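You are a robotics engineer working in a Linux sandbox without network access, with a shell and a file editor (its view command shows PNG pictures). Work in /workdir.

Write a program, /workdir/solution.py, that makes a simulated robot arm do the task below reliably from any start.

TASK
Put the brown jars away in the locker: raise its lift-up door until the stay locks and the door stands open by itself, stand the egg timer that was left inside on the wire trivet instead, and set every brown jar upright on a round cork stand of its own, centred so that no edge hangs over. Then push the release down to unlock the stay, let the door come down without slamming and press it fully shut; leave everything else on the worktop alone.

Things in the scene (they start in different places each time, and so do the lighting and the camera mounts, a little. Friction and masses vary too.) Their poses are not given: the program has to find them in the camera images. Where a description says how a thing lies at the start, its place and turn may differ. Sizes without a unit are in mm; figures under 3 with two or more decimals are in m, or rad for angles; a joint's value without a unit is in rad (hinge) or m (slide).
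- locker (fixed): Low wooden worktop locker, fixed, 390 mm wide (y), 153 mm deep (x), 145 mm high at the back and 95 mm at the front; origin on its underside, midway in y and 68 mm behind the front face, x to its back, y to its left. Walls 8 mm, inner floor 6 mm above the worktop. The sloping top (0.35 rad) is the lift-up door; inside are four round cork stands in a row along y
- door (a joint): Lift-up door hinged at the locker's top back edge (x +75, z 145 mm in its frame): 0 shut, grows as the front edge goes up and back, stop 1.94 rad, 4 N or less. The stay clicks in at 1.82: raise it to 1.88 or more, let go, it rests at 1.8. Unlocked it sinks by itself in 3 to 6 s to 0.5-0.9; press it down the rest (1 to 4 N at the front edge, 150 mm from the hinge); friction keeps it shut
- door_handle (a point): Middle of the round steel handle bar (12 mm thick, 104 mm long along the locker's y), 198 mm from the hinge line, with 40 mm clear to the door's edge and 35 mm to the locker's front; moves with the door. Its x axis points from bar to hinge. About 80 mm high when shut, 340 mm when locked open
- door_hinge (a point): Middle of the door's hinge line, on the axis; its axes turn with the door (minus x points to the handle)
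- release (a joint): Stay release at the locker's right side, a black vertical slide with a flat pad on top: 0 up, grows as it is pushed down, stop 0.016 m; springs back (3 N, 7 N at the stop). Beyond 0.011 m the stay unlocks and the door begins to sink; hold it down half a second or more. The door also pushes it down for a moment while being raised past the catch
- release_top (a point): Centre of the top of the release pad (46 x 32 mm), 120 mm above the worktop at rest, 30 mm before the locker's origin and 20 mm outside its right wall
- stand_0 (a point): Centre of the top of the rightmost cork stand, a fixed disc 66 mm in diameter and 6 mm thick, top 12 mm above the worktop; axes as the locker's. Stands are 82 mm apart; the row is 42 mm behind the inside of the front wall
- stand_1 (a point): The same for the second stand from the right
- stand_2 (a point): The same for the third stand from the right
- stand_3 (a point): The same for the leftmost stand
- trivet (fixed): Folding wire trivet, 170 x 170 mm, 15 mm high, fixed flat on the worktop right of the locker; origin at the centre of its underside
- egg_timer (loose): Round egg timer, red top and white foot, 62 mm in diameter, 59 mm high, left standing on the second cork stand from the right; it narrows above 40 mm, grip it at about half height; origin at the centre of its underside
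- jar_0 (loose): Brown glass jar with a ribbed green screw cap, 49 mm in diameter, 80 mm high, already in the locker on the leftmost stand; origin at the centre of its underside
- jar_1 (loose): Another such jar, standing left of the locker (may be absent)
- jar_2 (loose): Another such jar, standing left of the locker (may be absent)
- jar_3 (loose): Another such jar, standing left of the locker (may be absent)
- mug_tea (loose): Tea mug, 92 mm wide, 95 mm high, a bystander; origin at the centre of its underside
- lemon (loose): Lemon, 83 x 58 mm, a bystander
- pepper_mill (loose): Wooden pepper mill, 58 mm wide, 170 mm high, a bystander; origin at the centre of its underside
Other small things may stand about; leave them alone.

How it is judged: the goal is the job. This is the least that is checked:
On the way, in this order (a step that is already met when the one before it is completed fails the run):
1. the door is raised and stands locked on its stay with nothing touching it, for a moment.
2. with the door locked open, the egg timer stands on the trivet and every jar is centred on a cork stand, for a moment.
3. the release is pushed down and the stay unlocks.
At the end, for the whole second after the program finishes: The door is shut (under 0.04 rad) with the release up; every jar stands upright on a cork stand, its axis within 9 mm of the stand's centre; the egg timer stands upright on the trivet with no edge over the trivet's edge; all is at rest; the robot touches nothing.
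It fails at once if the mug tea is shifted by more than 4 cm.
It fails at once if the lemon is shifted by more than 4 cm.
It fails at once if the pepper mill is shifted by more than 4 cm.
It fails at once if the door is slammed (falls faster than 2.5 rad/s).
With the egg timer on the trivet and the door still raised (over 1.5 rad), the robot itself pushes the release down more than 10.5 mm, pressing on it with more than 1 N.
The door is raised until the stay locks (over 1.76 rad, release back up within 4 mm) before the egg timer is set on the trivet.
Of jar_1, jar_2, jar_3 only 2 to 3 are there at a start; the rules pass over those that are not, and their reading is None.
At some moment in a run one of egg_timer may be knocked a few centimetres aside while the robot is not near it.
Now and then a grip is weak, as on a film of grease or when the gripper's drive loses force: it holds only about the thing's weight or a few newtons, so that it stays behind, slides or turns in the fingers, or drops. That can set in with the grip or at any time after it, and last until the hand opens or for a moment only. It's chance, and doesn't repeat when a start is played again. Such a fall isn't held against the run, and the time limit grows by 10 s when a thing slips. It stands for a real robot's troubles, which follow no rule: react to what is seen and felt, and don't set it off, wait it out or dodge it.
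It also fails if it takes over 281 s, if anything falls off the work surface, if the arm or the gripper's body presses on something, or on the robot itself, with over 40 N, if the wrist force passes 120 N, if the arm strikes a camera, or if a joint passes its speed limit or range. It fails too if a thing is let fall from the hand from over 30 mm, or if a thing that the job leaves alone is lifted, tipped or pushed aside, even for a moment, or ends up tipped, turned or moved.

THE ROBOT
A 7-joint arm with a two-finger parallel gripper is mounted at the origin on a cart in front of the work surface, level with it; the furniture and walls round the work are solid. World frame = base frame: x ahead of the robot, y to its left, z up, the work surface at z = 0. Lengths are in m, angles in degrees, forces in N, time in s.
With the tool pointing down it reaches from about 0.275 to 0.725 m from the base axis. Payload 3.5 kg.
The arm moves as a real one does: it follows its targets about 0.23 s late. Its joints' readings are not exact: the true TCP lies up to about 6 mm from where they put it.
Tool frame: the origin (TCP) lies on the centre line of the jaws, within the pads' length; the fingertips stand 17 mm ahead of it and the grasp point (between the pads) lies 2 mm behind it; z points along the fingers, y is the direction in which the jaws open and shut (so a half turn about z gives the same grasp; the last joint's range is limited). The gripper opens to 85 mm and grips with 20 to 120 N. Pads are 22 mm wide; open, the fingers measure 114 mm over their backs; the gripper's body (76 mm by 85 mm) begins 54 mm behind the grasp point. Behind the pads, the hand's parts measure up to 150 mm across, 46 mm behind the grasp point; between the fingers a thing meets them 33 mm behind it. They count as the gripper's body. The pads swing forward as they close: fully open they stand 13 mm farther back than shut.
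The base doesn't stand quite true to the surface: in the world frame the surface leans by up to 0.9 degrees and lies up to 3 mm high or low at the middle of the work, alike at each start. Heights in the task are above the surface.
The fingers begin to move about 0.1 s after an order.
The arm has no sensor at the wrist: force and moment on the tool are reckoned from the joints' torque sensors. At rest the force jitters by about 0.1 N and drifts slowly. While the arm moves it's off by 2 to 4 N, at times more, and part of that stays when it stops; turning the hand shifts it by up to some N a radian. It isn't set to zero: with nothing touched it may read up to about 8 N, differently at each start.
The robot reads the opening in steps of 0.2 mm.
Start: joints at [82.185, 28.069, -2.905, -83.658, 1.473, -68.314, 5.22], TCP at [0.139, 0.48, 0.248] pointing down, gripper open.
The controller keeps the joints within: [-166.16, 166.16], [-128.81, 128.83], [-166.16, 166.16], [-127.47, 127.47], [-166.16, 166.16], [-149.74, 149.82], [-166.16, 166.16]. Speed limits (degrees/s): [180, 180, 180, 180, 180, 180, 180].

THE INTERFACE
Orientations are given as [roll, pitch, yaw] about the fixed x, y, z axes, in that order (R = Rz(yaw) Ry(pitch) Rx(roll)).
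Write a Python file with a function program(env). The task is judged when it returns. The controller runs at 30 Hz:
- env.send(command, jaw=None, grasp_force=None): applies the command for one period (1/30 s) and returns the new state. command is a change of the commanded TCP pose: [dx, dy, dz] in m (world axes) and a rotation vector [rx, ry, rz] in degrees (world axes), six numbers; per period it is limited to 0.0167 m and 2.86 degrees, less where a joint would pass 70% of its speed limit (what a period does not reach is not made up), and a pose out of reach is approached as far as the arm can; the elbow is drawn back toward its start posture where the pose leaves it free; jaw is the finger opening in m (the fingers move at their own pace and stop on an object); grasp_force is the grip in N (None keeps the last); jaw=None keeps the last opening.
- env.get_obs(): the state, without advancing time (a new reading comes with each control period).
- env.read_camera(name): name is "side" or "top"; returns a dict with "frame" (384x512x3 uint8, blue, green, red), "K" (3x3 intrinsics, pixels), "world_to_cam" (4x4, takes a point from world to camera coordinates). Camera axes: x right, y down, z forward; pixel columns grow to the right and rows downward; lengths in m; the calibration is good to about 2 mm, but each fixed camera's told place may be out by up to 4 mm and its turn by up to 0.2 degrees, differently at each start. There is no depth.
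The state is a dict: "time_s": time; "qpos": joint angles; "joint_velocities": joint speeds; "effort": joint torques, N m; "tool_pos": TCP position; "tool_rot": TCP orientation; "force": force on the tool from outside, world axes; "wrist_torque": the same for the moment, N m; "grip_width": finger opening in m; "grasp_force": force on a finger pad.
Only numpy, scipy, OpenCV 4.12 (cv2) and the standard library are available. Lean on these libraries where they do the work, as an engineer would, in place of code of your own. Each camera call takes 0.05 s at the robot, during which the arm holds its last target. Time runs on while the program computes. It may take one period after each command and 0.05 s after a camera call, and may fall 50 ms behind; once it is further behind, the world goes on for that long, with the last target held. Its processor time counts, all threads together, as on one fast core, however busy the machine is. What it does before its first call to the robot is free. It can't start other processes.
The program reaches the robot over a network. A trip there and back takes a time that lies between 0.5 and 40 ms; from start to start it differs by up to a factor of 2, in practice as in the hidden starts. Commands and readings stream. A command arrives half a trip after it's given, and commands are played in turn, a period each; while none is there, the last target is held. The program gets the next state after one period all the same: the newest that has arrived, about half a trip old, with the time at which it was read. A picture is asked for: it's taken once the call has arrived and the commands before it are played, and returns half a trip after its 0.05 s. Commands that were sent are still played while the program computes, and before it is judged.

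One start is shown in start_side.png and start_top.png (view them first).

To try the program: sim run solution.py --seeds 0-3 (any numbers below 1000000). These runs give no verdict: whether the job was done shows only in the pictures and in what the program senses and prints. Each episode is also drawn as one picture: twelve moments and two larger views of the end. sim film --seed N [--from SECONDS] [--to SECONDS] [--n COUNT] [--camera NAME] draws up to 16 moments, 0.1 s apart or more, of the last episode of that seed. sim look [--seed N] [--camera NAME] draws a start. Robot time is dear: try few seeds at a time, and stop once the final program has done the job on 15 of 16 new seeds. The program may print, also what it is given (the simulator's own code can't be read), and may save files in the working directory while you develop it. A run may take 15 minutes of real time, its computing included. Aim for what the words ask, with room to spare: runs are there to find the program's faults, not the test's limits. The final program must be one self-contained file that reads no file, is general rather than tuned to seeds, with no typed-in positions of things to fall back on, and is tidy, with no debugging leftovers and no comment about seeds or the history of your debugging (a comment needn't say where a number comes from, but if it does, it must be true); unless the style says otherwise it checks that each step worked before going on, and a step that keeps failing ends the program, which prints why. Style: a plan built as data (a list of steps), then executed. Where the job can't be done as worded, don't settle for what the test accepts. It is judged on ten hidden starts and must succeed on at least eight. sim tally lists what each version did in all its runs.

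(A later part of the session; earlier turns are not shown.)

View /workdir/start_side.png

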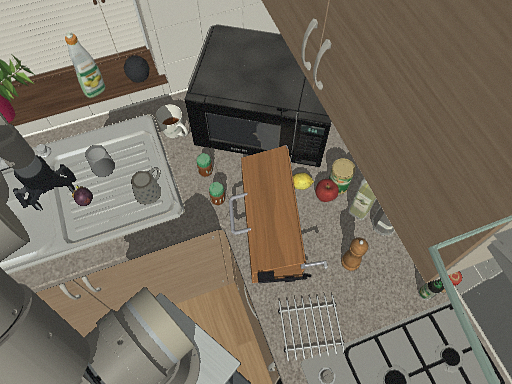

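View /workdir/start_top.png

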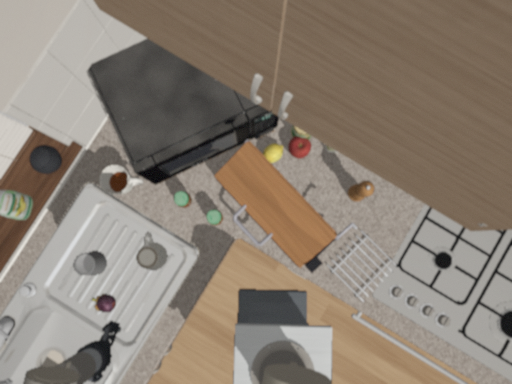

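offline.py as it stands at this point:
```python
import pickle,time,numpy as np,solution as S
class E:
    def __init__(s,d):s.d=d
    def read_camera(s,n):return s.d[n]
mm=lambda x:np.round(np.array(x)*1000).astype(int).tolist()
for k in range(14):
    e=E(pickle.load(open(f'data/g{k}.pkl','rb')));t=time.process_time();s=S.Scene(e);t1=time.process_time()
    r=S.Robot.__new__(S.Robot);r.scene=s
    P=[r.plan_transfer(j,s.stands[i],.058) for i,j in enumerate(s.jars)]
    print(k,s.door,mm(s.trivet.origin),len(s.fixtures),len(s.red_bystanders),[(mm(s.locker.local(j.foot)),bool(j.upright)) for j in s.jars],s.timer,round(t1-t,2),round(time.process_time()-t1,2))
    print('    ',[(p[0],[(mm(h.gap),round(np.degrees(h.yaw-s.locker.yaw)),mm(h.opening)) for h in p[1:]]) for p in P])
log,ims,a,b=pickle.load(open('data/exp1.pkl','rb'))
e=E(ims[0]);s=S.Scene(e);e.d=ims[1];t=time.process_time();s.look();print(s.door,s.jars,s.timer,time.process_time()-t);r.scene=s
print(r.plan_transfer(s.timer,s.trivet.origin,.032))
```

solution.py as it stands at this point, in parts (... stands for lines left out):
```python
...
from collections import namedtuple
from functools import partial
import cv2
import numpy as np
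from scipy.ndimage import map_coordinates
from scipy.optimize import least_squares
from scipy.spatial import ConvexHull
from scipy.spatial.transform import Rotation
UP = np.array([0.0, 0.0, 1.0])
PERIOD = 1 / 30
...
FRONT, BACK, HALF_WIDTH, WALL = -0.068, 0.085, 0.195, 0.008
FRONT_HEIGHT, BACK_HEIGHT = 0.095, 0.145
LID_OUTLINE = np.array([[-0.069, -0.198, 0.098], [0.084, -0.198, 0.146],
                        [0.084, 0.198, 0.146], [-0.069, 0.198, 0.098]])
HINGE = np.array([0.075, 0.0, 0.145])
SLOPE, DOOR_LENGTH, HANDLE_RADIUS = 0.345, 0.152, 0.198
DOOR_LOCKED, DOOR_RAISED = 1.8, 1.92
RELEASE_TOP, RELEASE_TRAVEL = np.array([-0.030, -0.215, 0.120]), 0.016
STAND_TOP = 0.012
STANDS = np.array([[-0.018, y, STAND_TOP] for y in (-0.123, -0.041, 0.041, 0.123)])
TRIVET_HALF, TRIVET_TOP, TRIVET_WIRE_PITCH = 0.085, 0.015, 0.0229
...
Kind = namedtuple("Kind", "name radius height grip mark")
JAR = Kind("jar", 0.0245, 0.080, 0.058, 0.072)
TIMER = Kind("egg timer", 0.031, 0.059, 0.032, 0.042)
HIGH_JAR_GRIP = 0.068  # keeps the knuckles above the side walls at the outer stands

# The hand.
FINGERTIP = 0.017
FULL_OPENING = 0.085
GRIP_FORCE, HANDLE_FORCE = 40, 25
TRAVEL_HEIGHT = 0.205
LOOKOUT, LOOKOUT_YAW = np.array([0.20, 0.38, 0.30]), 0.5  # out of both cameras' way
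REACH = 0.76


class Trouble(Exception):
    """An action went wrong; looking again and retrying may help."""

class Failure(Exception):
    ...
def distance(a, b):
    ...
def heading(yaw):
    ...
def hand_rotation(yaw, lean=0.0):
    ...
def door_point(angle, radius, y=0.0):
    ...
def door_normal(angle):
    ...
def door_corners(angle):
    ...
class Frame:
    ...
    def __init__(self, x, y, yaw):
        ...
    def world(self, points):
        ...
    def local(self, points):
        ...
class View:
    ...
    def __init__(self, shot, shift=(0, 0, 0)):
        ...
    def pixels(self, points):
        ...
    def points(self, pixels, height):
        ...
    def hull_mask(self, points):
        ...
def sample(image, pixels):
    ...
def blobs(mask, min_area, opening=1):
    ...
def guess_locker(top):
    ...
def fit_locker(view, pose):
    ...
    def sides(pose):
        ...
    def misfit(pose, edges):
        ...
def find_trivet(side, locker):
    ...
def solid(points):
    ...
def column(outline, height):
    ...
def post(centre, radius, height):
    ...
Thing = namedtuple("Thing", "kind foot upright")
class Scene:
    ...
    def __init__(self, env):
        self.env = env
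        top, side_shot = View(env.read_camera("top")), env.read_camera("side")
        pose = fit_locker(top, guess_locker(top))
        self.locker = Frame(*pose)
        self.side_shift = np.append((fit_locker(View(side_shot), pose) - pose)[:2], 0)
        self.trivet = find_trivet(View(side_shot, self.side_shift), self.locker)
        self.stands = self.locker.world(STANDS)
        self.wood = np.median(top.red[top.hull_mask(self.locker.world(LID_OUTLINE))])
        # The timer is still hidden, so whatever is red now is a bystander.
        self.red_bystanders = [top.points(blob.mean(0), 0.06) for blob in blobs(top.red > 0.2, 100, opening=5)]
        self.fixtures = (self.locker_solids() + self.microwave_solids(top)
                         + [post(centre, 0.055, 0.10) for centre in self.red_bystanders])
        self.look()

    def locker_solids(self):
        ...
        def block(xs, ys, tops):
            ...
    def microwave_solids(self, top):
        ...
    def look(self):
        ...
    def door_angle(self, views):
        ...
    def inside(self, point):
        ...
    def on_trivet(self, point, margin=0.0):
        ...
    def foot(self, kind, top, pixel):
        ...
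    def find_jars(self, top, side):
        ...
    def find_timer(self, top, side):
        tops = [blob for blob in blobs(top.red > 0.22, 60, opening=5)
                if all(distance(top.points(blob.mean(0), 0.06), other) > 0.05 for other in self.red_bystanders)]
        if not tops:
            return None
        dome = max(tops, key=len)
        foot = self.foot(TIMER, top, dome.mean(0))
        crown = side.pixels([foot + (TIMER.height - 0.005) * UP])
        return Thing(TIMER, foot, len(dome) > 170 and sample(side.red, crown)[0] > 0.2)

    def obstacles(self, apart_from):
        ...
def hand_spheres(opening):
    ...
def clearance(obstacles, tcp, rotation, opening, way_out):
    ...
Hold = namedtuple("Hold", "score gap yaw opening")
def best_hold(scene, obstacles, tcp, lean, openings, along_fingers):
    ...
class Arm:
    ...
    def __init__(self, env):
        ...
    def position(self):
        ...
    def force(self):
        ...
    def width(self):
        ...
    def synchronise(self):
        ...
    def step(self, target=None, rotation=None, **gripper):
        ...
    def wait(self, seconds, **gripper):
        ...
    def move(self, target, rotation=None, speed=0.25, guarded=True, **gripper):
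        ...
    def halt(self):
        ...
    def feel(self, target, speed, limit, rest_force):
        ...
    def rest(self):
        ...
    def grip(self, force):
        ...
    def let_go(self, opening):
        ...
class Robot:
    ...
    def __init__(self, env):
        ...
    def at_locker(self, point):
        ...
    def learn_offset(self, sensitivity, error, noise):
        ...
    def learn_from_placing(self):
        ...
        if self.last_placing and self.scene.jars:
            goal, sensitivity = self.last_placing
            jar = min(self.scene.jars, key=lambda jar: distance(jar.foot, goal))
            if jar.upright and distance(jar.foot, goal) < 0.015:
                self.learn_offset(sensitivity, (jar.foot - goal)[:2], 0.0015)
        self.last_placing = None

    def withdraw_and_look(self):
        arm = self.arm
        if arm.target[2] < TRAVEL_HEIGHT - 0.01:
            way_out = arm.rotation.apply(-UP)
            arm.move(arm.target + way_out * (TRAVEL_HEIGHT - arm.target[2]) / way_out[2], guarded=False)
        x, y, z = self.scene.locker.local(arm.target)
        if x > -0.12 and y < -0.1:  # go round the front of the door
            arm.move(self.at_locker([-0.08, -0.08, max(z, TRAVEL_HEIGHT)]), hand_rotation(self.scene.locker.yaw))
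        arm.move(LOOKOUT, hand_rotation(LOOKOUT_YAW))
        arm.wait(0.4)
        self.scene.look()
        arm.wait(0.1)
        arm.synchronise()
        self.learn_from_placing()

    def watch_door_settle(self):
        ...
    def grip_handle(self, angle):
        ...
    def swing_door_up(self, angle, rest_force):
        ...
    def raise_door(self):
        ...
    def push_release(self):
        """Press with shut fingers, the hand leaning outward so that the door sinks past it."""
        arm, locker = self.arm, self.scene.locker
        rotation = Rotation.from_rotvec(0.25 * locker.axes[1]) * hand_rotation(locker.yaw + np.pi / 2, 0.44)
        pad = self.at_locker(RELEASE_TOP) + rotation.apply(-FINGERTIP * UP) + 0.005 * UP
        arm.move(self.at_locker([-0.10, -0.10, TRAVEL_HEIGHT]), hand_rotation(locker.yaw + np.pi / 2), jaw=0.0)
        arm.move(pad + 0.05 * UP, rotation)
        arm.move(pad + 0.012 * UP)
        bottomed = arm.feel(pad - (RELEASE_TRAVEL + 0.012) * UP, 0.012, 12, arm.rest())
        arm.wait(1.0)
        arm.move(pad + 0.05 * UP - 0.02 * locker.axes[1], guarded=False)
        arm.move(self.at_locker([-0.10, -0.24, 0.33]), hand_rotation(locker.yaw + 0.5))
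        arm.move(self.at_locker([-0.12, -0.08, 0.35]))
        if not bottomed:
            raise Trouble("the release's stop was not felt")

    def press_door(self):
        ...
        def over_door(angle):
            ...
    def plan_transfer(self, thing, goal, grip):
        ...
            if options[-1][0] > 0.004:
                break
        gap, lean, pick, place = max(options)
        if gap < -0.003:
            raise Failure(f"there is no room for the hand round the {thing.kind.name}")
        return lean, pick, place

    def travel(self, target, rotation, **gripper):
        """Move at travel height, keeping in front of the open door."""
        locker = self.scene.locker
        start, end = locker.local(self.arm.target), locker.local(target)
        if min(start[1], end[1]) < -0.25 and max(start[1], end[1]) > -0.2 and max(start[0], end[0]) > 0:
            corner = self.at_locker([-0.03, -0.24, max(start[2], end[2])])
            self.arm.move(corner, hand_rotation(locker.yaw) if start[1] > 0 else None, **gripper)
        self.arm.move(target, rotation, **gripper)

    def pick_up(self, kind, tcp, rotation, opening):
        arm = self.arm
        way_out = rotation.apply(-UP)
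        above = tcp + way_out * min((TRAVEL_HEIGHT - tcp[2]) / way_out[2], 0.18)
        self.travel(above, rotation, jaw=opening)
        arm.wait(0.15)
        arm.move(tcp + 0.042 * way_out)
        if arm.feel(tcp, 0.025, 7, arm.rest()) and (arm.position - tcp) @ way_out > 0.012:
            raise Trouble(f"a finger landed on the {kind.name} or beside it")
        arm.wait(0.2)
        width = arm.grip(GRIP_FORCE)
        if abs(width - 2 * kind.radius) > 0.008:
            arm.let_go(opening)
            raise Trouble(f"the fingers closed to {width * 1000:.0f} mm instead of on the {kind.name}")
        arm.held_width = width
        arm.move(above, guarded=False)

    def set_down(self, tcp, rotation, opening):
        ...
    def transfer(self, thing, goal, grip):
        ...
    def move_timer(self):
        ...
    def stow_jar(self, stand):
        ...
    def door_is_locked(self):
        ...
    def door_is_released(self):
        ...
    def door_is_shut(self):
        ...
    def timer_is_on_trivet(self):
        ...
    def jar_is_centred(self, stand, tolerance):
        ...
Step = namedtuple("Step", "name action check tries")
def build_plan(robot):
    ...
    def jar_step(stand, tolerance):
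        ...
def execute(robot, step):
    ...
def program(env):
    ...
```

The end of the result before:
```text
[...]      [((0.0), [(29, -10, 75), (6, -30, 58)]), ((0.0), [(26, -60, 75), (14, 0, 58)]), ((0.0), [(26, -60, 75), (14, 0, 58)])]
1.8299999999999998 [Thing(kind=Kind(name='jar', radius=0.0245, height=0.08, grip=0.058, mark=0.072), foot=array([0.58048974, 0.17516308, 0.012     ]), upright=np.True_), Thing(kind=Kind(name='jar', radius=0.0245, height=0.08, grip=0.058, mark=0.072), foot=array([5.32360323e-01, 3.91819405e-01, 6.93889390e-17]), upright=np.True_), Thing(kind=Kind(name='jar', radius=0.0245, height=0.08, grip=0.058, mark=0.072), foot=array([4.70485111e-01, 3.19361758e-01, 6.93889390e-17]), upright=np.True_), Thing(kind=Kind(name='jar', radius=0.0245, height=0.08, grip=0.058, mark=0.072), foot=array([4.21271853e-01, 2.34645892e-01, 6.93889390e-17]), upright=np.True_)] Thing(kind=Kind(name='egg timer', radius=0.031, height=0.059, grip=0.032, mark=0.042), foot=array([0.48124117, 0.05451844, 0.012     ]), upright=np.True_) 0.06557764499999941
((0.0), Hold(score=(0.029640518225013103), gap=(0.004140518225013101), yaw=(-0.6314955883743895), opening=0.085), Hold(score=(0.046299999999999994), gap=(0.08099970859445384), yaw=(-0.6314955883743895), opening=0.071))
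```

```bash
cd /workdir; python3 - <<'E'
s=open('solution.py').read()
def rep(a,b):
    global s
    assert s.count(a)==1,a
    s=s.replace(a,b)
rep("np.array([0.20, 0.38, 0.30]), 0.5","np.array([0.27, 0.40, 0.30]), 0.3")
rep("for blob in blobs(top.red > 0.2, 100, opening=5)]","\n                               for blob in blobs(top.red > 1.45 * self.wood, 100, opening=5)]")
rep("0.06) \n","0.06)\n")
rep("blobs(top.red > 0.22, 60","blobs(top.red > 1.9 * self.wood, 60")
rep("sample(side.red, crown)[0] > 0.2)","sample(side.red, crown)[0] > 1.7 * self.wood)")
rep("""        x, y, z = self.scene.locker.local(arm.target)
        if x > -0.12 and y < -0.1:  # go round the front of the door
            arm.move(self.at_locker([-0.08, -0.08, max(z, TRAVEL_HEIGHT)]), hand_rotation(self.scene.locker.yaw))
        arm.move(LOOKOUT,""","        self.travel(LOOKOUT,")
a=s.index("    def travel(");b=s.index("    def pick_up(");s=s[:a]+s[b:]
rep("    def withdraw_and_look(self):",'''    def travel(self, target, rotation, **gripper):
        """Move above the things, round the open door's right end if that lies between."""
        start, end = self.scene.locker.local([self.arm.target, target])
        if (start[1] < -0.27) != (end[1] < -0.27):
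            self.arm.move(self.at_locker([-0.008, -0.27, TRAVEL_HEIGHT]), **gripper)
        self.arm.move(target, rotation, **gripper)

    def withdraw_and_look(self):''')
rep("""        arm.move(pad + 0.05 * UP - 0.02 * locker.axes[1], guarded=False)
        arm.move(self.at_locker([-0.10, -0.24, 0.33]), hand_rotation(locker.yaw + 0.5))
        arm.move(self.at_locker([-0.12, -0.08, 0.35]))
""","""        arm.move(self.at_locker([-0.03, -0.24, 0.33]), guarded=False)
        arm.move(self.at_locker([-0.10, -0.10, 0.35]), hand_rotation(locker.yaw + 1.0))
""")
open('solution.py','w').write(s)
E
python3 offline.py | grep -v '^  ' | cut -c1-40; cat solution.py devtail.py > dev.py; time sim run dev.py --seeds 0-1
```

```text
0 0.0 [360, -285, 0] 10 2 [([-255, 290, 
1 0.0 [349, -287, 0] 10 2 [([-182, 272, 
2 0.0 [349, -269, 0] 10 2 [([-158, 128, 
3 0.0 [352, -263, 0] 10 2 [([-161, 215, 
4 0.0 [366, -278, 0] 10 2 [([-142, 229, 
5 0.0 [365, -263, 0] 10 2 [([-156, 250, 
6 0.0 [354, -279, 0] 9 2 [([-155, 265, 0
7 0.0 [353, -278, 0] 10 2 [([-165, 245, 
8 0.0 [354, -255, 0] 10 2 [([-203, 291, 
9 0.0 [350, -284, 0] 10 2 [([-129, 267, 
10 0.0 [356, -257, 0] 9 1 [([-132, 177, 
11 0.0 [363, -284, 0] 10 2 [([-228, 242,
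12 0.0 [352, -276, 0] 10 2 [([-174, 252,
13 0.0 [349, -275, 0] 9 2 [([-235, 197, 
1.8299999999999998 [Thing(kind=Kind(name
(np.float64(0.0), Hold(score=np.float64(
seed 0: ran (113.81 s)
  peaks (forces smoothed over 0.04 s; joint_speed as a share of its limit): {'wrist_N': 74.22, 'joint_speed': 0.68}
  printed:
         door 0.00 jars [([-254.6, 290.1], 1), ([-128.8, 117.2], 1), ([-196.5, 170.7], 1)] timer None
      0.3 s  raise the door until the stay locks (try 1)
         width 11.1 32
         offset [-2.8, 0.8, 0.0] -> [0.7, 0.8, 0.0]
         door 1.86 jars [([-18.0, 123.9], 1), ([-254.5, 290.1], 1), ([-128.7, 117.0], 1), ([-196.5, 170.7], 1)] timer ([-14.3, -50.9], [-136.3, 312.1], 1)
     16.6 s  stand the egg timer on the trivet (try 1)
         lean 5 [(2.3, 0, 85.0), (60.0, 0, 71.0)]
         width 58.4 45
         touch at z 46.5 aim 33.0
         door 1.86 jars [([-17.9, 123.9], 1), ([-254.5, 290.1], 1), ([-128.7, 117.1], 1), ([-196.5, 170.7], 1)] timer ([120.7, -355.9], [-1.3, 7.1], 1)
     32.8 s  centre a jar on stand 2 (try 1)
         lean 0 [(21.0, 0, 75.0), (8.9, 0, 58.0)]
         width 45.8 43
         touch at z 70.5 aim 56.0
         door 1.86 jars [([-18.2, 123.9], 1), ([-254.5, 290.0], 1), ([-19.4, 41.6], 1), ([-196.6, 170.8], 1)] timer ([120.7, -355.9], [-1.3, 7.1], 1)
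         offset [0.7, 0.8, 0.0] -> [0.7, 0.3, 0.0]
     45.9 s  centre a jar on stand 1 (try 1)
         lean 0 [(43.4, 0, 75.0), (8.9, 0, 58.0)]
         width 45.5 42
         touch at z 69.6 aim 56.0
         door 1.86 jars [([-18.3, 123.9], 1), ([-254.5, 290.0], 1), ([-19.5, 41.5], 1), ([-20.4, -40.2], 1)] timer ([168.2, -382.0], [46.2, -19.0], 1)
         offset [0.7, 0.3, 0.0] -> [0.7, -0.2, 0.0]
     59.5 s  centre a jar on stand 0 (try 1)
         lean 0 [(29.4, 60, 75.0), (7.3, -30, 58.0)]
         width 45.3 42
         touch at z 78.4 aim 66.0
         door 1.86 jars [([-18.2, 123.9], 1), ([-19.4, 41.6], 1), ([-20.2, -40.2], 1), ([-19.6, -123.1], 1)] timer ([168.2, -382.0], [46.2, -19.0], 1)
         offset [0.7, -0.2, 0.0] -> [1.8, -0.4, 0.0]
     73.9 s  stand the egg timer on the trivet (try 1)
         lean 0 [(76.0, 0, 85.0), (60.0, 0, 71.0)]
         width 60.6 43
         touch at z 53.2 aim 33.0
         door 1.86 jars [([-18.0, 123.9], 1), ([-19.4, 41.6], 1), ([-20.1, -40.2], 1), ([-19.6, -123.1], 1)] timer ([121.7, -356.2], [-0.3, 6.8], 1)
     90.0 s  push the release (try 1)
         touch at z 122.1 aim 111.9
         door 0.87 jars [] timer ([121.7, -356.3], [-0.3, 6.7], 1)
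    100.6 s  press the door shut (try 1)
         door 0.84 jars [] timer ([121.7, -356.3], [-0.3, 6.7], 1)
         door 0.84 jars [] timer ([121.7, -356.3], [-0.3, 6.7], 1)
         door 0.00 jars [] timer ([121.7, -356.3], [-0.3, 6.7], 1)
    Done: every step was checked.
    saved 0
seed 1: ran (104.81 s)
  peaks (forces smoothed over 0.04 s; joint_speed as a share of its limit): {'wrist_N': 29.15, 'joint_speed': 0.67}
  printed:
         door 0.00 jars [([-181.7, 271.6], 1), ([-188.9, 176.6], 1), ([-178.6, 79.4], 1)] timer None
      0.3 s  raise the door until the stay locks (try 1)
         width 11.1 32
         offset [4.2, 0.0, 0.0] -> [7.5, 0.0, 0.0]
         door 1.83 jars [([-15.0, 125.2], 1), ([-182.0, 271.7], 1), ([-188.8, 176.7], 1), ([-178.6, 79.4], 1)] timer ([-24.2, -30.8], [131.6, -341.3], 1)
     16.6 s  stand the egg timer on the trivet (try 1)
         lean 0 [(4.4, 0, 85.0), (81.0, 0, 71.0)]
         width 58.8 45
         touch at z 46.3 aim 33.0
         door 1.83 jars [([-15.1, 125.2], 1), ([-181.9, 271.7], 1), ([-188.8, 176.7], 1), ([-178.6, 79.4], 1)] timer ([70.6, -374.6], [1.4, -9.3], 1)
     32.7 s  centre a jar on stand 2 (try 1)
         lean 0 [(31.4, -40, 75.0), (8.9, 0, 58.0)]
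         width 45.8 43
         touch at z 71.2 aim 56.0
         door 1.83 jars [([-15.1, 125.2], 1), ([-181.7, 271.6], 1), ([-20.7, 42.3], 1), ([-188.9, 176.6], 1)] timer ([69.6, -420.5], [-2.4, 36.4], 1)
         offset [7.5, 0.0, 0.0] -> [8.3, 0.2, 0.0]
     46.5 s  centre a jar on stand 1 (try 1)
         lean 0 [(28.9, 40, 75.0), (8.9, 0, 58.0)]
         width 45.6 41
             it slipped out of the fingers
         door 1.83 jars [([-15.1, 125.2], 1), ([-182.0, 271.7], 1), ([-20.9, 42.3], 1), ([-188.8, 175.0], 1)] timer ([69.6, -420.4], [-2.4, 36.3], 1)
     53.3 s  centre a jar on stand 1 (try 2)
         lean 0 [(29.9, 40, 75.0), (8.9, 0, 58.0)]
         width 45.6 42
         touch at z 69.5 aim 56.0
         door 1.83 jars [([-15.1, 125.2], 1), ([-182.0, 271.7], 1), ([-20.7, 42.3], 1), ([-18.8, -38.5], 1)] timer ([69.7, -420.4], [-2.6, 36.3], 1)
         offset [8.3, 0.2, 0.0] -> [8.4, -1.0, 0.0]
     66.7 s  centre a jar on stand 0 (try 1)
         lean 0 [(30.1, 0, 75.0), (7.3, 30, 58.0)]
         width 45.3 42
         touch at z 78.7 aim 66.0
         door 1.83 jars [([-15.1, 125.2], 1), ([-21.0, 42.3], 1), ([-18.8, -38.5], 1), ([-19.1, -119.9], 1)] timer ([69.8, -420.5], [-2.6, 36.5], 1)
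         offset [8.4, -1.0, 0.0] -> [9.9, -2.1, 0.0]
     80.8 s  push the release (try 1)
         touch at z 122.3 aim 111.9
         door 0.87 jars [] timer ([69.9, -420.4], [-2.7, 36.3], 1)
     91.6 s  press the door shut (try 1)
         door 0.84 jars [] timer ([69.7, -420.4], [-2.6, 36.3], 1)
         door 0.84 jars [] timer ([69.7, -420.4], [-2.6, 36.3], 1)
         door 0.00 jars [] timer ([69.7, -420.4], [-2.6, 36.3], 1)
    Done: every step was checked.
    saved 1
seed 0 drawn, picture: /workdir/pics/film_18_0.png
seed 1 drawn, picture: /workdir/pics/film_18_1.png
2 run

real	8m33.808s
user	0m0.070s
sys	0m0.034s
```

View /workdir/pics/film_18_0.png

```bash
cd /workdir; cat > ana.py <<'E'
import pickle,sys,numpy as np,solution as S
np.set_printoptions(precision=1,suppress=True,linewidth=170)
def load(k):
    log,ims=pickle.load(open(f'data/run{k}.pkl','rb'))
    class E:
        i=0
        def read_camera(s,n):
            t,m,d=ims[s.i];s.i+=1;assert m==n;return d
    e=E();return log,ims,S.Scene(e),e
def show(log,sc,a,b,n=1):
    L=[o for c,k,o in log if a<=o['time_s']<=b]
    for o in L[::n]:print('%.2f'%o['time_s'],sc.locker.local(o['tool_pos'])*1000,sc.locker.axes@(o['force']-L[0]['force']),round(o['grip_width']*1000,1),round(o['grasp_force'],1))
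def peaks(log,sc):
    F=np.array([o['force'] for c,k,o in log]);F=np.linalg.norm(F-np.median(F,0),axis=1);i=0
    while i<len(F):
        if F[i]>13:
            j=i+np.argmax(F[i:i+45]);o=log[j][2];print('peak %.1f s %.0f N'%(o['time_s'],F[j]),sc.locker.local(o['tool_pos'])*1000,sc.locker.axes@o['force']);i+=45
        i+=1
    Q=np.array([o['qpos'] for c,k,o in log]);print(Q.min(0),Q.max(0))
    V=np.abs([o['joint_velocities'] for c,k,o in log]);j=V.max(1).argmax();print('vmax',log[j][2]['time_s'],V[j])
if __name__=='__main__':
    log,ims,sc,e=load(int(sys.argv[1]))
    if len(sys.argv)>2: show(log,sc,float(sys.argv[2]),float(sys.argv[3]),int(sys.argv[4]))
    else: peaks(log,sc)
E
python3 ana.py 0; python3 ana.py 1; python3 ana.py 1 49 52 2;  python3 ana.py 1 35.5 39 3; python3 ana.py 1 84.5 89 4
```

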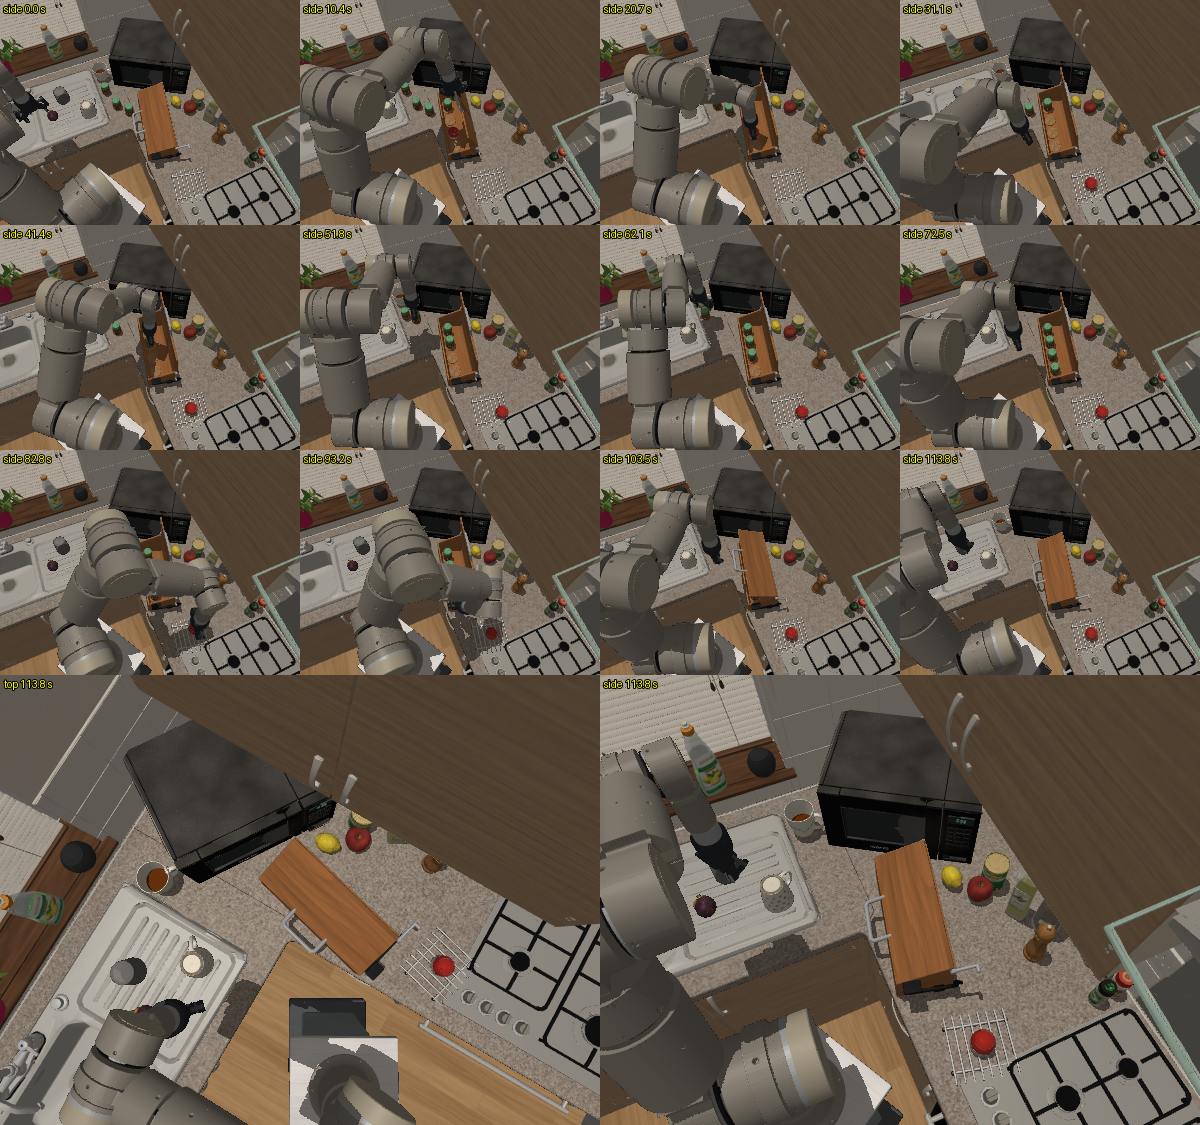

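```text
peak 0.8 s 15 N [-542.1   35.5  246.1] [-3.9  5.2 -6.1]
peak 6.1 s 19 N [-110.1    1.1   77.7] [-0.5  5.8  8.1]
peak 9.2 s 17 N [-71.2  -0.5 269.5] [-6.4 -1.4 -5. ]
peak 10.5 s 22 N [ 16.1  -1.6 331.3] [-11.   -2.2  -1.9]
peak 12.3 s 14 N [ 75.9  -2.1 343.1] [-3.   2.3 -3.6]
peak 21.7 s 22 N [-13.7 -49.6  44.4] [ 5.6 -1.5 15. ]
peak 27.7 s 31 N [ 122.6 -362.3   46.4] [ 3.3  1.8 24.4]
peak 37.4 s 34 N [-128.3  118.    58.2] [ 7.7 -3.6 28. ]
peak 42.2 s 21 N [-17.5  42.   70.4] [ 6.5 -4.7 13.9]
peak 50.5 s 22 N [-196.4  171.1   58.2] [10.  -4.4 15.3]
peak 55.8 s 26 N [-17.8 -40.6  69.5] [ 5.2 -4.5 18.9]
peak 64.0 s 17 N [-254.3  289.7   68.2] [ 6.1  3.6 10. ]
peak 70.2 s 32 N [ -17.2 -123.5   78.2] [ 4.8 -7.5 24.4]
peak 80.8 s 75 N [ 170.1 -391.5   51.8] [ -5.8 -17.   65.8]
peak 85.0 s 30 N [ 123.5 -363.3   53. ] [ 4.1  1.5 23.1]
peak 96.0 s 36 N [ -27.2 -218.5  121.6] [ 5.1 -1.9 29.9]
peak 96.8 s 25 N [ -27.6 -217.9  122.1] [ 8.2 -9.7 16.9]
peak 109.4 s 32 N [ -47.5 -110.4  129.4] [-1.1 -2.9 23.7]
[ -30.5    1.5  -21.  -118.7  -16.5  -88.1  -99.1] [ 82.2  61.5  21.  -38.8  35.4 -27.9  83.2]
vmax 98.3833 [ 44.3   9.9  29.8   4.9  42.5   7.1 122. ]
peak 5.1 s 19 N [-104.9    0.4   78.5] [14.8 -6.3  2.7]
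peak 10.5 s 13 N [ 16.7  -2.3 337.1] [-12.   -6.5   8.9]
peak 21.9 s 25 N [-16.7 -30.3  44.3] [-9.9 -5.2 22.5]
peak 27.9 s 23 N [  78.3 -384.1   46.1] [-7.5 -2.8 21.6]
peak 38.1 s 24 N [-171.2   80.1   58.4] [-11.2  -2.8  21.7]
peak 42.9 s 22 N [-10.8  41.2  71.1] [-12.1  -8.7  19.1]
peak 50.9 s 23 N [-181.   177.    58.5] [-2.1 -7.5 21.5]
peak 57.7 s 21 N [-181.   175.7   58. ] [-3.1 -5.5 20.3]
peak 63.2 s 27 N [-10.3 -40.7  69.4] [-8.7 -6.5 24.9]
peak 71.2 s 23 N [-173.8  271.1   68.4] [-7.1 -6.8 21.7]
peak 77.0 s 27 N [  -9.5 -123.9   78.6] [-6.8 -6.2 25.4]
peak 86.9 s 23 N [ -16.8 -224.1  122. ] [ 2.2 -9.7 21.1]
peak 100.3 s 30 N [ -39.7 -112.   129.9] [-16.7  -5.9  25.9]
[ -34.1    1.9  -16.  -114.   -11.6  -87.8 -101. ] [ 82.2  57.3  20.4 -49.   30.3 -35.9 107.3]
vmax 89.2833 [ 53.8  17.5  20.1  13.7  42.2  14.1 121. ]
49.01 [-181.2  177.2   96.9] [0. 0. 0.] 75.0 0.0
49.08 [-181.2  177.1   95.2] [-0.7  0.1 -0. ] 75.0 0.0
49.14 [-181.2  177.    93.5] [-0.   0.1  0.2] 75.0 0.0
49.21 [-181.2  177.    91.9] [-0.6  0.7  0.1] 75.0 0.0
49.27 [-181.2  177.    90.3] [-1.1  0.6 -0.5] 75.0 0.0
49.34 [-181.3  177.    88.6] [-0.4  0.3 -1.3] 75.0 0.0
49.41 [-181.3  177.    87. ] [ 0.  -0.3 -1.7] 75.0 0.0
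49.48 [-181.3  177.    85.3] [-0.   0.1 -1.3] 75.0 0.0
49.54 [-181.3  177.    83.7] [ 0.2 -0.1 -1.2] 75.0 0.0
49.61 [-181.3  177.    82. ] [-0.1  0.6 -0.2] 75.0 0.0
49.67 [-181.3  177.    80.4] [-0.7  0.1 -0.3] 75.0 0.0
49.74 [-181.3  177.    78.7] [ 0.5 -0.7 -0. ] 75.0 0.0
49.81 [-181.3  177.    77.1] [ 0.4 -0.4 -0.1] 75.0 0.0
49.88 [-181.3  177.    75.4] [ 0.6 -0.8  0.1] 75.0 0.0
49.94 [-181.3  177.    73.8] [-0.2 -0.7  0.2] 75.0 0.0
50.01 [-181.3  177.    72.2] [-0.5 -0.2 -0.2] 75.0 0.0
50.08 [-181.3  177.    70.5] [-1.  -0.5  0. ] 75.0 0.0
50.14 [-181.3  177.    68.9] [-1.  -0.6  0.6] 75.0 0.0
50.21 [-181.3  177.    67.2] [-0.6 -0.4  0.3] 75.0 0.0
50.27 [-181.3  177.    65.6] [-1.1  0.2  0.2] 75.0 0.0
50.34 [-181.3  177.    63.9] [-1.8  0.3  0.6] 75.0 0.0
50.41 [-181.3  177.    62.3] [-1.4  0.1  0.9] 75.0 0.0
50.48 [-181.3  176.9   60.6] [-1.2  0.2  0.7] 75.0 0.0
50.54 [-181.3  176.8   59.4] [-0.9  0.1  1.4] 75.0 0.0
50.61 [-181.3  176.8   58.7] [-0.2 -0.3  1.8] 75.0 0.0
50.67 [-181.3  176.9   58.5] [-0.4 -0.3  1.2] 73.5 0.0
50.74 [-181.2  176.9   58.4] [-0.3 -0.5  1.8] 64.6 0.0
50.81 [-181.3  176.9   58.3] [-0.2 -0.2  1.7] 54.8 0.0
50.88 [-181.2  177.    58.5] [-3.1 -3.4 14.5] 45.8 38.3
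50.94 [-181.   177.    58.5] [-1.  -0.3 21. ] 45.6 44.2
51.01 [-181.   177.    58.6] [-0.4  0.6  6.3] 45.6 42.2
51.08 [-181.1  176.9   58.4] [-0.4  1.1  3.8] 45.6 40.7
51.14 [-181.3  176.6   58. ] [-0.3  0.6  0.3] 46.6 6.9
51.21 [-181.5  176.5   57.8] [-0.8  0.4 -0.3] 47.0 2.3
51.27 [-181.8  175.7   58.2] [-0.4  1.1 -1.4] 47.0 1.9
51.34 [-182.4  173.8   61.5] [-1.6 -0.  -3.8] 47.0 1.9
51.41 [-182.1  174.2   70.7] [-1.6  0.7 -3.1] 46.8 0.1
51.48 [-181.6  175.3   84.1] [-0.6  1.7 -4.9] 46.1 1.8
51.54 [-181.1  175.8   99.9] [-1.   0.2 -4. ] 45.6 0.0
51.61 [-180.9  176.   117.4] [-0.6  0.7 -3.6] 35.9 0.0
51.67 [-181.1  176.6  135.9] [-1.6 -0.2 -2.8] 25.4 0.0
51.74 [-181.5  177.1  153.9] [-1.4 -0.1 -2.2] 14.6 0.0
51.81 [-181.7  177.6  170.3] [-1.   0.5 -2.2] 3.8 0.0
51.88 [-181.6  177.9  183.4] [-0.6  1.2 -0.5] 0.0 0.0
51.94 [-182.5  177.2  191.7] [-0.7  1.6 -2.6] 0.0 0.0
35.50 [-171.4   80.2  120.8] [0. 0. 0.] 75.0 0.0
35.60 [-171.6   79.4  108.1] [ 0.3 -1.2 -0.5] 75.0 0.0
35.70 [-171.5   79.8  103.5] [ 0.2 -0.2  1. ] 75.0 0.0
35.80 [-171.6   80.4  102.2] [-0.5 -0.7  1.8] 75.0 0.0
35.90 [-171.8   80.4  101.2] [-0.4 -0.6  1.6] 75.0 0.0
36.00 [-171.6   80.4  100. ] [-0.7 -0.7  2.1] 75.0 0.0
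36.10 [-171.6   80.1   97.7] [-0.6 -0.4  1.3] 75.0 0.0
36.20 [-171.7   79.8   95.1] [-0.9 -0.5  1.4] 75.0 0.0
36.30 [-171.6   79.7   92.7] [-1.3 -0.6  1.7] 75.0 0.0
36.40 [-171.6   79.7   90.2] [-0.3 -0.7  1.5] 75.0 0.0
36.50 [-171.6   79.7   87.7] [ 0.2 -0.9  0.3] 75.0 0.0
36.60 [-171.6   79.7   85.3] [ 0.9 -0.6  0.4] 75.0 0.0
36.70 [-171.6   79.7   82.8] [ 0.7 -0.9  1.2] 75.0 0.0
36.80 [-171.6   79.7   80.3] [ 0.8 -0.8  0.4] 75.0 0.0
36.90 [-171.6   79.7   77.9] [ 0.6 -1.8  1.3] 75.0 0.0
37.00 [-171.6   79.7   75.4] [ 0.9 -1.6  1.8] 75.0 0.0
37.10 [-171.6   79.7   72.9] [ 0.4 -1.2  1.8] 75.0 0.0
37.20 [-171.6   79.7   70.4] [ 0.9 -0.6  0.6] 75.0 0.0
37.30 [-171.6   79.7   68. ] [ 1.1 -0.4  0.9] 75.0 0.0
37.40 [-171.6   79.7   65.5] [0.7 0.  0. ] 75.0 0.0
37.50 [-171.6   79.7   63. ] [0.7 0.2 0.7] 75.0 0.0
37.60 [-171.6   79.6   60.6] [ 0.2 -0.5  0.7] 75.0 0.0
37.70 [-171.7   79.5   58.9] [ 0.5 -0.2  0.2] 75.0 0.0
37.80 [-171.6   79.6   58.4] [ 0.6 -0.2  0.2] 73.5 0.0
37.90 [-171.6   79.7   58.2] [0.2 0.  0.4] 59.8 0.0
38.00 [-171.5   79.7   58.3] [-3.8 -3.9 21.8] 46.0 37.2
38.10 [-171.1   80.3   58.5] [0.1 0.5 6.5] 45.8 42.3
38.20 [-171.1   80.3   58.5] [-1.3 -0.7 14.1] 45.8 43.5
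38.30 [-171.1   80.2   58.4] [-1.9 -0.6 17.5] 45.8 44.0
38.40 [-171.5   79.6   58.8] [ 1.5 -0.  -2.3] 45.8 40.9
38.50 [-172.9   76.6   65.8] [ 0.2 -0.5 -2.6] 45.8 40.9
38.60 [-172.9   77.3   83.1] [-0.2  0.1 -2.5] 45.8 40.9
38.70 [-172.3   78.2  107.2] [-0.5 -0.6 -1.2] 45.8 40.9
38.80 [-172.1   78.9  134.4] [ 0.3  0.2 -0.6] 45.8 40.9
38.90 [-171.8   79.6  161. ] [ 0.5  0.2 -0.8] 45.8 40.9
39.00 [-171.5   79.9  182.5] [ 0.1 -0.9 -0.5] 45.8 40.9
84.52 [ -16.8 -224.1  147.6] [0. 0. 0.] 0.0 0.0
84.65 [ -16.9 -224.2  146. ] [-0.5  0.1  0.3] 0.0 0.0
84.78 [ -16.9 -224.2  144.4] [-0.5  0.   0.1] 0.0 0.0
84.92 [ -16.9 -224.2  142.8] [-0.8  0.   0.6] 0.0 0.0
85.05 [ -16.9 -224.2  141.3] [-0.1  0.5  0.7] 0.0 0.0
85.18 [ -16.9 -224.2  139.7] [-0.5  0.7  0.3] 0.0 0.0
85.32 [ -16.8 -224.2  138.3] [-0.9  0.4  4.2] -0.0 1.8
85.45 [ -16.8 -224.2  136.6] [-0.8 -0.1  4.5] -0.0 1.7
85.58 [ -16.8 -224.2  135. ] [-0.5  0.1  3.6] -0.0 1.7
85.72 [ -16.8 -224.2  133.4] [-0.8  0.1  4. ] -0.0 1.9
85.85 [ -16.8 -224.2  131.8] [-1.2 -0.4  4.4] -0.0 2.1
85.98 [ -16.8 -224.2  130.2] [-1.3 -0.1  5. ] -0.0 2.3
86.12 [ -16.8 -224.2  128.6] [-1.  -0.4  5.9] -0.0 2.6
86.25 [ -16.8 -224.2  127.1] [-1.4 -0.2  6.6] -0.0 2.8
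86.38 [ -16.8 -224.2  125.5] [-1.3  0.1  6.5] -0.0 2.9
86.52 [ -16.8 -224.2  123.9] [-1.7 -0.8  6.7] -0.0 3.1
86.65 [ -16.8 -224.1  122.5] [-1.1 -2.  12.2] -0.0 6.2
86.78 [ -16.8 -224.1  122. ] [-1.1 -3.  24.6] -0.0 12.3
86.92 [ -16.8 -224.1  122. ] [-0.4 -3.3 24.9] -0.0 12.4
87.05 [ -16.9 -224.1  122.1] [ 0.1 -3.3 21.3] -0.0 10.7
87.18 [ -16.9 -224.1  122.2] [ 0.5 -3.4 19.7] -0.0 9.8
87.32 [ -16.9 -224.1  122.2] [ 0.8 -3.4 19. ] -0.0 9.4
87.45 [ -16.9 -224.1  122.2] [ 1.2 -3.5 18.5] -0.0 9.2
87.58 [ -16.9 -224.1  122.2] [ 0.9 -3.4 18.7] -0.0 9.3
87.72 [ -16.9 -224.1  122.2] [ 1.  -3.4 18.6] -0.0 9.2
87.85 [ -16.9 -224.1  122.3] [ 0.4 -2.5 16.1] -0.0 8.1
87.98 [ -18.2 -224.4  127.5] [3.8 0.1 3.1] 0.0 2.3
88.12 [ -20.5 -226.1  149. ] [-1.2  0.5 -2.5] 0.0 0.0
88.25 [ -19.9 -229.2  185.1] [ 0.   1.  -1.9] 0.0 0.0
88.38 [ -19.5 -232.   229.2] [-0.  -1.5 -0.8] 0.0 0.0
88.52 [ -19.4 -235.7  272. ] [-0.   1.2 -0.3] 0.0 0.0
88.65 [ -19.8 -239.5  304.7] [-0.4  0.6  0.2] 0.0 0.0
88.78 [ -20.7 -241.3  320.8] [ 0.4 -1.7 -0.8] 0.0 0.0
88.92 [ -24.4 -233.8  326.9] [ 0.9 -1.3 -0. ] 0.0 0.0
```

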